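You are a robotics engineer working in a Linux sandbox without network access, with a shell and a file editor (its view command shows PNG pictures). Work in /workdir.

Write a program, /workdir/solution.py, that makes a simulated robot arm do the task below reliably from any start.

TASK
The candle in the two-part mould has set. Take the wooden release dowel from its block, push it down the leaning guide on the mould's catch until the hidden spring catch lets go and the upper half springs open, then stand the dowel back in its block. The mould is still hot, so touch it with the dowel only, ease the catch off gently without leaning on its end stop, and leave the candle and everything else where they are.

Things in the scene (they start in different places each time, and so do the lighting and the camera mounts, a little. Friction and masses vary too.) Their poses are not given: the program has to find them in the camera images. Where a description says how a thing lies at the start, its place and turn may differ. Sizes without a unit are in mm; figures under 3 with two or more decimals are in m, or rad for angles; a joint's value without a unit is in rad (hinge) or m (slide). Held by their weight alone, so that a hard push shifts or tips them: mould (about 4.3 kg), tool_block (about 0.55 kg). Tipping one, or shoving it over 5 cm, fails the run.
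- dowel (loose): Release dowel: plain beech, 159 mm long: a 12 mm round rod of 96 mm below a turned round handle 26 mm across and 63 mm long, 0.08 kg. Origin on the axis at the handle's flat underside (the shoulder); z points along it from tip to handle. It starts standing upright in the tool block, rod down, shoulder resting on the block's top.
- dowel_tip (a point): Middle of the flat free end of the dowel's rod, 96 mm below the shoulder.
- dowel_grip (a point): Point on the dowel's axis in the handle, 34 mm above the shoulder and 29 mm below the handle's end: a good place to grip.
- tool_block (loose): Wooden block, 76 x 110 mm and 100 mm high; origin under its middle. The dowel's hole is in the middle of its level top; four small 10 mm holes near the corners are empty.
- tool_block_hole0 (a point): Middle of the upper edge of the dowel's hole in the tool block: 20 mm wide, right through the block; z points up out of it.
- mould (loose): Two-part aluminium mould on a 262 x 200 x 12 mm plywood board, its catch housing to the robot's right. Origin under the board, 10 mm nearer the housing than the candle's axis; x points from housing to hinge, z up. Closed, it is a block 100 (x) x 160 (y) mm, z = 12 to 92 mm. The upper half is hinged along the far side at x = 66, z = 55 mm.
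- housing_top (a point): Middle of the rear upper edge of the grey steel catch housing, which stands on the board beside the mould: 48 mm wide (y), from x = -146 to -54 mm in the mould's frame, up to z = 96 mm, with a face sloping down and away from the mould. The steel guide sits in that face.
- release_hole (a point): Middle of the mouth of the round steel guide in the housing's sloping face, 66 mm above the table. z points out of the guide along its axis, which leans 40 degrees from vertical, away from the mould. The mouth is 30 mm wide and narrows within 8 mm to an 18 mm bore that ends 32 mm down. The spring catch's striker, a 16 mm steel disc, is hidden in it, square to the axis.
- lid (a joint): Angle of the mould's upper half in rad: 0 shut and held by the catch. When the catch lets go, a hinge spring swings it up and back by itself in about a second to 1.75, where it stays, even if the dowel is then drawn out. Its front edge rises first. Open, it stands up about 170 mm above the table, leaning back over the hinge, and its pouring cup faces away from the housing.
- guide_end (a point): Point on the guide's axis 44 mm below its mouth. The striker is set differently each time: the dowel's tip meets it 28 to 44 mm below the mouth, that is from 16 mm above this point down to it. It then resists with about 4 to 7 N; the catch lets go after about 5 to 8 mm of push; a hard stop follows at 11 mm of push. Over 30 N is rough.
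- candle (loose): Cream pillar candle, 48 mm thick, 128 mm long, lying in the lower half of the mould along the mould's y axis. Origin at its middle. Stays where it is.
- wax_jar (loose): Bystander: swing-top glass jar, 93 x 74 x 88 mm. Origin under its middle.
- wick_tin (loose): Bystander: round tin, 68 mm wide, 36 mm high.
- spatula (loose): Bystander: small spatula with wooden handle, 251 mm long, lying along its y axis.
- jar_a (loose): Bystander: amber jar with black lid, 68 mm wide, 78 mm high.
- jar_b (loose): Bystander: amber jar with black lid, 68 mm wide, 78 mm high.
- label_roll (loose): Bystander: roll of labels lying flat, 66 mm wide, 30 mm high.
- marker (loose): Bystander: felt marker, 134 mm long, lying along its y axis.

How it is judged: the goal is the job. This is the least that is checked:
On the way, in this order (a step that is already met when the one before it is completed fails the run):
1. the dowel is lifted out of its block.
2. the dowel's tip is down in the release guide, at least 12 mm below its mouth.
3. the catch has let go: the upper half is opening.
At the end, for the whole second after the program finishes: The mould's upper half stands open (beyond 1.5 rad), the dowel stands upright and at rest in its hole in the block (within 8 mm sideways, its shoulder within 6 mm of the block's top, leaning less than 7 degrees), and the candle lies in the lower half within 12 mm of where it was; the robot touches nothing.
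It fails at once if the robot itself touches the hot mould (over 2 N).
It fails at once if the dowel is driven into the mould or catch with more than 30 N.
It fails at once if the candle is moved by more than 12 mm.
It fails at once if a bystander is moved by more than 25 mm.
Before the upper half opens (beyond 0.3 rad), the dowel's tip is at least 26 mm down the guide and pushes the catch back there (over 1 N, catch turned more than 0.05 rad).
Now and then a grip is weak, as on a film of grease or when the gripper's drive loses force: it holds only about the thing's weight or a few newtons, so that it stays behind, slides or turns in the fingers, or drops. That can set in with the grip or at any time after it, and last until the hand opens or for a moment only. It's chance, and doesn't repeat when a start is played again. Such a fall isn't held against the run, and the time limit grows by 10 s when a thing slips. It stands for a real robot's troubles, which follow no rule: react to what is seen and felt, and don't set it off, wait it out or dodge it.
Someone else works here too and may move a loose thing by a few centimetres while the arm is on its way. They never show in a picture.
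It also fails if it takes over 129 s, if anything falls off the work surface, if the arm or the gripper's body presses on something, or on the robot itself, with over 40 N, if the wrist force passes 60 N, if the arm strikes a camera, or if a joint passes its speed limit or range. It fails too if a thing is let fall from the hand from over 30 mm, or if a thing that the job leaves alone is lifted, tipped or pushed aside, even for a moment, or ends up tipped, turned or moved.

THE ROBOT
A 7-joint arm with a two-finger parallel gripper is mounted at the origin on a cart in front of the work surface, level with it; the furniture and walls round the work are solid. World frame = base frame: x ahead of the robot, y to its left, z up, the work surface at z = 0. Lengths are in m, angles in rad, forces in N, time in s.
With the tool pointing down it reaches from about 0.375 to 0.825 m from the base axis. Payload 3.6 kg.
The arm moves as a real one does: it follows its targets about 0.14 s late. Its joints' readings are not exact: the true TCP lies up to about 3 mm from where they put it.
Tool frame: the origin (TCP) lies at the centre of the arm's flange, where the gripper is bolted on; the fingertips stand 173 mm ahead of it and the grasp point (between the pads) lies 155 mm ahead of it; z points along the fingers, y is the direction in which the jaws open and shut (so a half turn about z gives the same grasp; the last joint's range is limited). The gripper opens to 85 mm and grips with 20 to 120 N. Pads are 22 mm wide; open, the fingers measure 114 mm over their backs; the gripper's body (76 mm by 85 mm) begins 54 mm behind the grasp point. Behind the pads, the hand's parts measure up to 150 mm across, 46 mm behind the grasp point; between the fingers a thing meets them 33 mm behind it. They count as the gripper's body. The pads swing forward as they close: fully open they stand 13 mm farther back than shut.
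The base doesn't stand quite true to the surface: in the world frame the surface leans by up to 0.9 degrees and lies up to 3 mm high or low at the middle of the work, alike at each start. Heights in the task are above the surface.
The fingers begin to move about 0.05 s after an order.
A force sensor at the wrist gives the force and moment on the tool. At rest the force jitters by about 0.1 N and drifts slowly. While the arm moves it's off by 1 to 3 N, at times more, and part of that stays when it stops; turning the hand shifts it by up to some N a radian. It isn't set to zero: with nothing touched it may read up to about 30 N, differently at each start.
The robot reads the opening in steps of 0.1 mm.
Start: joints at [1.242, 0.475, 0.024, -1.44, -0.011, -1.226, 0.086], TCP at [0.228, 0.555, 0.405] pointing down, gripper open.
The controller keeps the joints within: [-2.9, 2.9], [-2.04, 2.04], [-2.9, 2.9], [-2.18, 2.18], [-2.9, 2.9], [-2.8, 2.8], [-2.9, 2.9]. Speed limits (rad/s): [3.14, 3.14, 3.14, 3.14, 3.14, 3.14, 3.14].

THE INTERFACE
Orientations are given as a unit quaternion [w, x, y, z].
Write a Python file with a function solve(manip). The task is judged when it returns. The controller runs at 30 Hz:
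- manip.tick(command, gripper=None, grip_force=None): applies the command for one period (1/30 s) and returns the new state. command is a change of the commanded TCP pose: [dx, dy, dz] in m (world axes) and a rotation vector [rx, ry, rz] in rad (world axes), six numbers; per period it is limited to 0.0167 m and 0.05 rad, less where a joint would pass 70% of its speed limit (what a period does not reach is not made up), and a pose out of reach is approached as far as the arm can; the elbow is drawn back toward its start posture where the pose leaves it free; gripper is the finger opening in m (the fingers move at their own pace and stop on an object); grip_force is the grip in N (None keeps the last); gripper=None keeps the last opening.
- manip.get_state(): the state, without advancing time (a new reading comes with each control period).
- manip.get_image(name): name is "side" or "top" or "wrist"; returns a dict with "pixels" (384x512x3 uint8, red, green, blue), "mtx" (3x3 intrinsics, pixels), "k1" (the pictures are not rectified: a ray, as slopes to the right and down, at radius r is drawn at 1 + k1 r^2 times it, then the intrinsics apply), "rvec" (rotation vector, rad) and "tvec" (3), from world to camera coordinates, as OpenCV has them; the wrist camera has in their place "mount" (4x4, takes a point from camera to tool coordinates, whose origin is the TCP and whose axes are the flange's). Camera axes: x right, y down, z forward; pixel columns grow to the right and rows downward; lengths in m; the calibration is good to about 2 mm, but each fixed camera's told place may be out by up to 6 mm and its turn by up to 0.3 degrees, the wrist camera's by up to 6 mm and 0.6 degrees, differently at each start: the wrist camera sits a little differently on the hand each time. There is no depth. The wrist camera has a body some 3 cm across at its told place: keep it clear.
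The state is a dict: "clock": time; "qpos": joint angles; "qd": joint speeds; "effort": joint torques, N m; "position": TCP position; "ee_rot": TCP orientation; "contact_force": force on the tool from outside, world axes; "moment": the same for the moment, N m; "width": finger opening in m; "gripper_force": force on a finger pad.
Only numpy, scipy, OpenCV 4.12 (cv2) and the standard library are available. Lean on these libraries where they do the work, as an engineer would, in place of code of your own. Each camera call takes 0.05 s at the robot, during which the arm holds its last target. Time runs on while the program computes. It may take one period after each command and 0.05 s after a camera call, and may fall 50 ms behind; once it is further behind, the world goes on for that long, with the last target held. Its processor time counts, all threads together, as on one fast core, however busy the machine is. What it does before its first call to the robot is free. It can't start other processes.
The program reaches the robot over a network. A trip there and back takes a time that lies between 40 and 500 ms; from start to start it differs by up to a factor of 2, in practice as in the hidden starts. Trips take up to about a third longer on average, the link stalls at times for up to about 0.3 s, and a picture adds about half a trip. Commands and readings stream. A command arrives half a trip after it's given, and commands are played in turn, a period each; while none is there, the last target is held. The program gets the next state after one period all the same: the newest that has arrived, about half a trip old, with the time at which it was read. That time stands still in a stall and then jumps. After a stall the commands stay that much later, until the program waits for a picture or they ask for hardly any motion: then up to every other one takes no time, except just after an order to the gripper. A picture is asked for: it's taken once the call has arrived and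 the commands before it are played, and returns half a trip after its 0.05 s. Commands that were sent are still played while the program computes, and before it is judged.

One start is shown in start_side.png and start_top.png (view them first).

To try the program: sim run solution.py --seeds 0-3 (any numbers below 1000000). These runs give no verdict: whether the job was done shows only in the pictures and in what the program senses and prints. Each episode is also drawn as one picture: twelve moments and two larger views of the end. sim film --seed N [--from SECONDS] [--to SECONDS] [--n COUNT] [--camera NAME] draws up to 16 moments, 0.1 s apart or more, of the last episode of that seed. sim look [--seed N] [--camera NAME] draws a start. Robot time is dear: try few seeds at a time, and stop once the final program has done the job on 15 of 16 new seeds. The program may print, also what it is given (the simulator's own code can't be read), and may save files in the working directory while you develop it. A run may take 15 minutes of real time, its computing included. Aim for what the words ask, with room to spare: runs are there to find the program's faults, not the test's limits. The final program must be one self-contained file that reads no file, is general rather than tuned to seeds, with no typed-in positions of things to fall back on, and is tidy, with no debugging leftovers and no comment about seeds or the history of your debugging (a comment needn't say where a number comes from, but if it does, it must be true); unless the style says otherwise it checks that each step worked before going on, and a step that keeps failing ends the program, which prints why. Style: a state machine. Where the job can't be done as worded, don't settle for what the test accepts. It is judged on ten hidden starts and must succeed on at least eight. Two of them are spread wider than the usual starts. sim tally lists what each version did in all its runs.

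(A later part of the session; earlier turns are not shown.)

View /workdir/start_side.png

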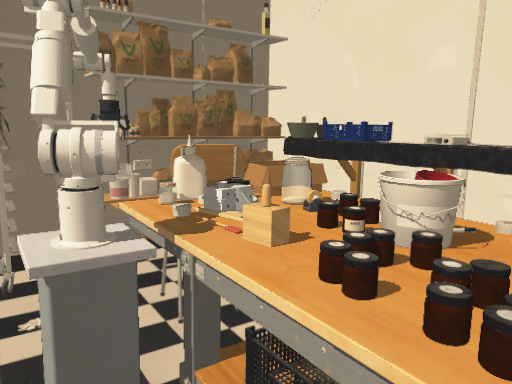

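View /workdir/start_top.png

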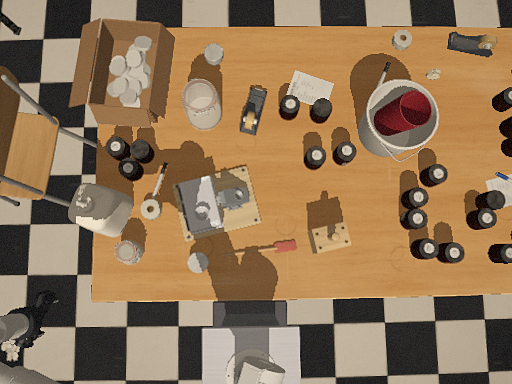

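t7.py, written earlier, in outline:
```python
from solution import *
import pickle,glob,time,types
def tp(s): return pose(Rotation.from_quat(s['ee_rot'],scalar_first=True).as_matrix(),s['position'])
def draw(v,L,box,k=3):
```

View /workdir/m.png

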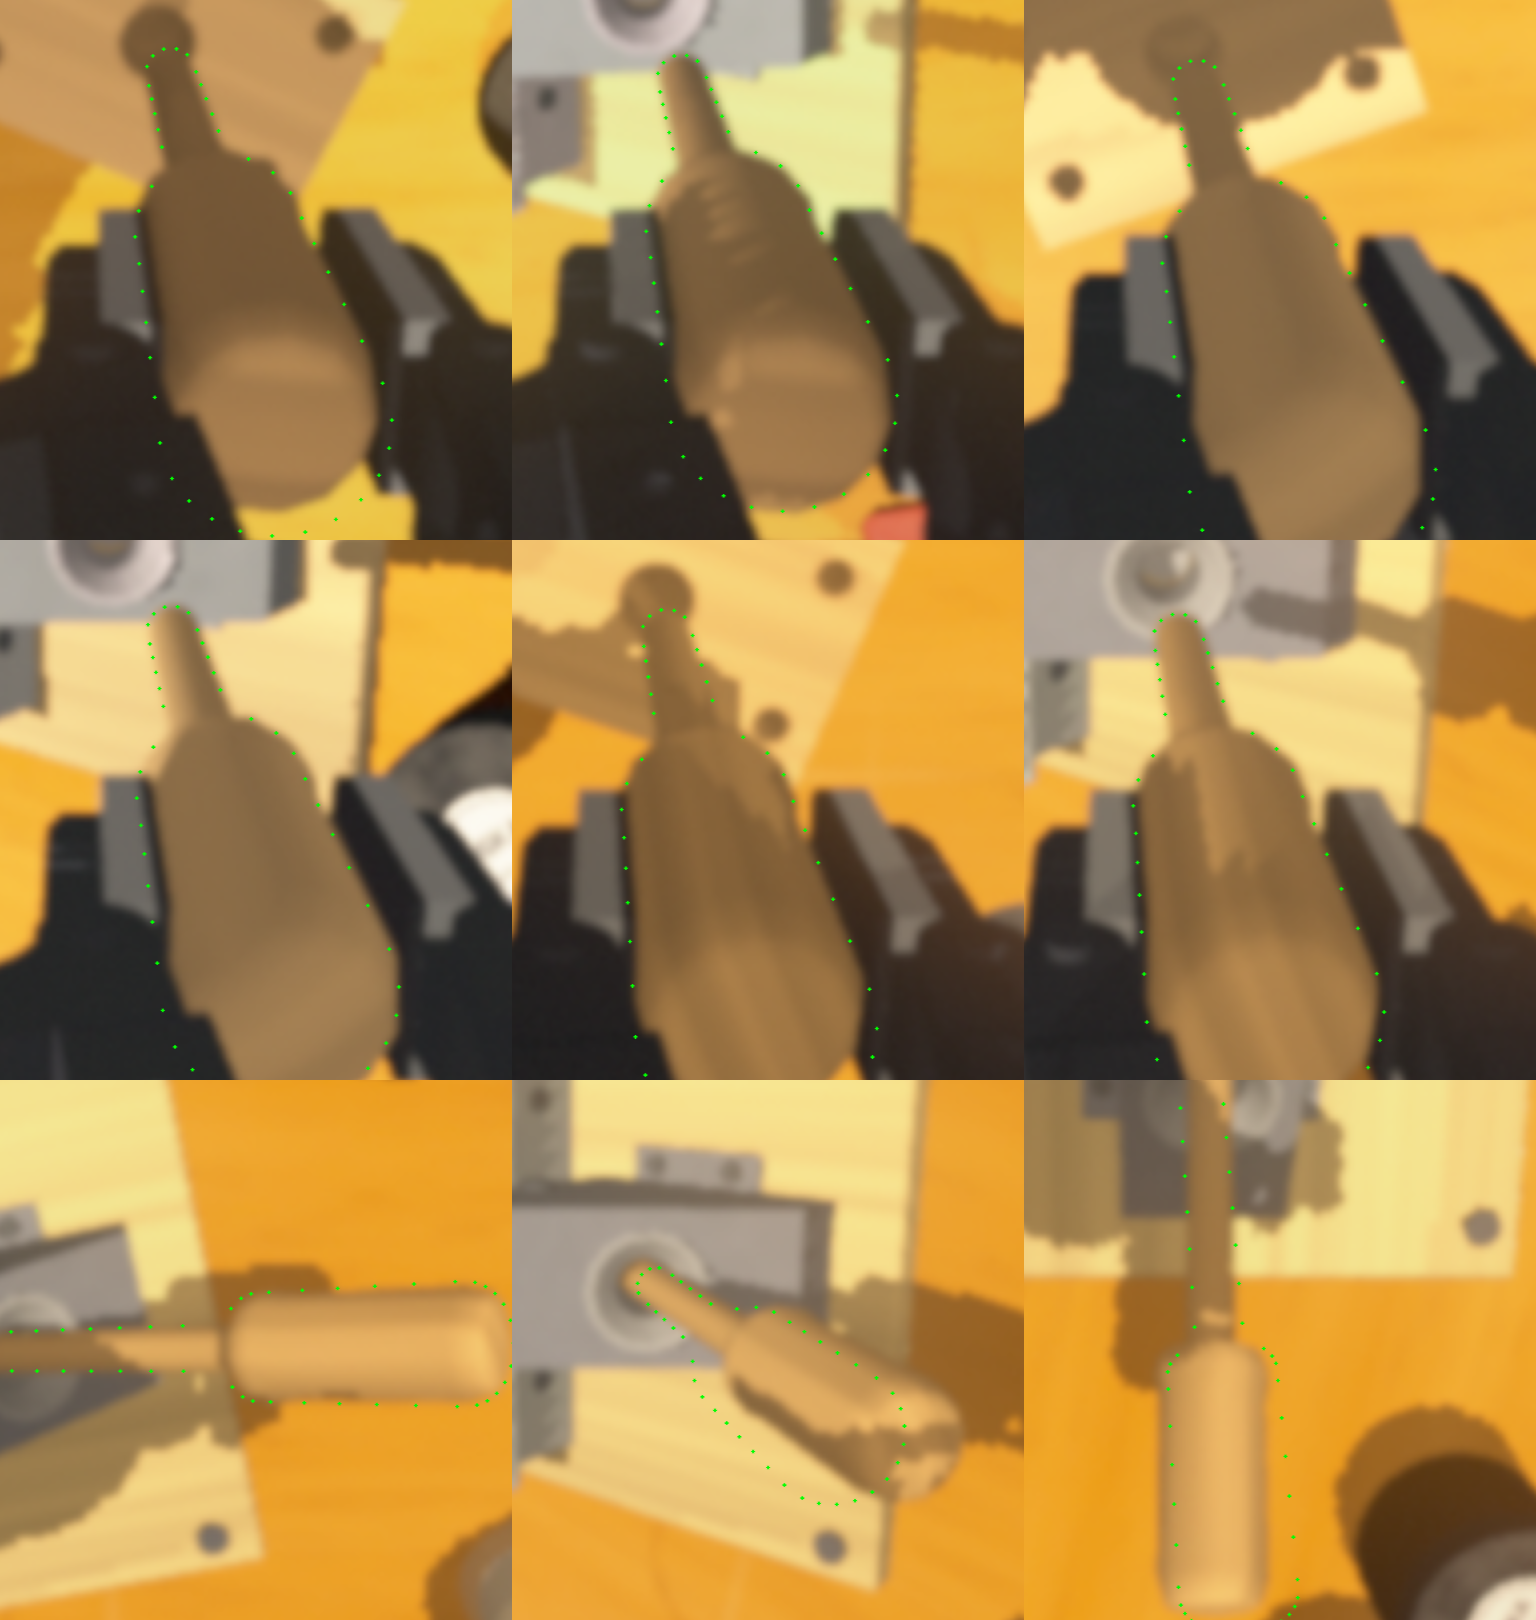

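```bash
cd /workdir; cat > t8.py <<'E'
from t7 import *
def do(eye,g,hand=False):
    rr,tr,sr,hr,er,ez=g
    rim = np.arange(15, 166, 15)
    z, radius, rounding, angle = np.r_[grid([-96+tr], [rr], [tr], -rim[1::2]),grid(np.linspace(-88, -10, 8), [rr], [0], [0, 180]),
        grid([sr], [hr], [sr], [-15, -35, -55, -125, -145, -165]),grid(np.linspace(8, 54, 6), [hr], [0], [0, 180]),grid([63-er], [hr], [er], rim)].T[..., None]
    ray = unit(z * EZ - eye[..., None, :] / MM);side = unit(np.cross(EZ, ray))
    outward = np.cos(angle * DEG) * side + np.sin(angle * DEG) * np.cross(ray, side)
    points = z * EZ + (radius - rounding) * unit(outward * [1, 1, 0]) + rounding * outward
    b = (z < 0) & (z * np.hypot(ray[..., :1], ray[..., 1:2]) > 13 * ray[..., 2:])
    if hand: b|=(points[:,1:2]>3)&(z>15)
    return np.concatenate([points * MM, np.cross(outward, ray), outward,np.where(b, HIDDEN, COLOUR_CHANGE)], -1)
S=[]
for k,f in enumerate(sorted(glob.glob('d/p2*'))+['d/p3_a.pkl']):
    log,ims=pickle.load(open(f,'rb'));I={i[0]:i for i in ims}
    V=lambda t,e=np.zeros(3):View(I[t][1],tp(I[t][2])@shifted(I[t][1]['mount'],-e),tp(I[t][2]))
    e,q=mount_error(V('b1'))
    for t in('m0','m1','m2'): v=V(t,e);S.append((v,True,lambda p,v=v,k=k:v.tool@shifted(held(np.array([p[4*k]*MM,(38+p[4*k+1])*MM,p[4*k+2]*DEG])),EY*MM*p[4*k+3])))
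j=Job(types.SimpleNamespace(get_state=lambda:ims[0][2],get_image=lambda n:ims[0][1]));j.survey();j.see_mould(V('m1',e))
vs=[V(t,e) for t in('x1','x2','x3')]
th=j.guide()@pose(None,[0,0,-.016]);P=np.array([th @ pose(turn([a * DEG, b * DEG, 0])) @ pose(None, EZ * c * MM) for a,b,c in product(range(-4, 33, 2), range(-16, 17, 2), range(60, 101, 5))])
s=sum(dowel_scores(v,.27,P) for v in vs);D=P[s.argmax()];print(s.max(),(np.linalg.inv(j.guide())@D)[:3,2:])
for i,v in enumerate(vs): S.append((v,False,lambda p,i=i:shifted(D@pose(turn([p[15]*DEG,p[16]*DEG,0]),p[12:15]*MM),p[17+3*i:20+3*i]*MM)))
x=np.r_[np.zeros(26),5.7,1.5,4,12.6,7,63]
for reach in (6,4,3,2,2):
    E=[]
    for v,h,pl in S:
        T=pl(x);o=do(v.eye(T),x[26:],h);pts,uv,n=find_edges(v,T,o[o[:,9]!=HIDDEN],reach);E.append(([np.abs(o[:,:3]-p).sum(1).argmin() for p in pts],uv,n))
    def res(x): return np.concatenate([((v.project(apply(pl(x),do(v.eye(pl(x)),x[26:])[i,:3]))-uv)*n).sum(1) for (v,h,pl),(i,uv,n) in zip(S,E)]+[x[:12]*.4,x[17:26]*.3])
    r=least_squares(res,x,loss='soft_l1',f_scale=.5);x=r.x;print(x[:12],x[17:26],x[26:],np.median(abs(r.fun)))
E
python3 t8.py
```

```text
2.290219 [[-0.   -0.  ]
 [-0.28 -0.02]
 [ 0.96  0.07]]
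[ 0.48  0.41 -0.21 -0.03 -0.15 -0.22  0.03  0.08 -0.1   0.42  0.07 -0.02] [-0.74  1.19 -2.65  1.29 -0.1   1.38 -0.35 -1.01  0.36] [  5.66   6.86   3.71  12.93   9.55 121.01] 0.2880590128713234
[-0.05  0.46  0.03 -0.02 -0.51 -0.39  0.25  0.15 -0.4   0.13  0.29 -0.04] [-0.42  1.62  0.09  1.87 -0.9  -1.03 -0.96 -0.38  0.88] [   5.7     7.75    2.69   13.     10.76 1223.82] 0.2929496121146774
[-0.18  0.52  0.07  0.   -0.42 -0.55  0.13  0.14 -0.66  0.34  0.34  0.01] [-0.28  1.21  0.38  1.7  -0.7  -1.19 -1.08 -0.34  0.63] [   5.74    7.71    2.78   13.07   11.06 9791.75] 0.28043874625897264
[-0.25  0.36  0.07  0.03 -0.51 -0.69  0.16  0.19 -0.69  0.15  0.37 -0.01] [-0.09  0.84  0.7   1.46 -0.48 -1.31 -1.28 -0.3   0.39] [    5.73     7.47     2.46    13.06    11.42 78334.15] 0.2580068635547698
[-0.19  0.23 -0.09  0.06 -0.62 -0.58  0.19  0.21 -0.75  0.21  0.35 -0.01] [-0.17  0.99  0.49  1.57 -0.48 -0.93 -1.21 -0.41  0.35] [      5.73       7.15       2.25      13.07      11.5  1253346.36] 0.23017718462489709
```

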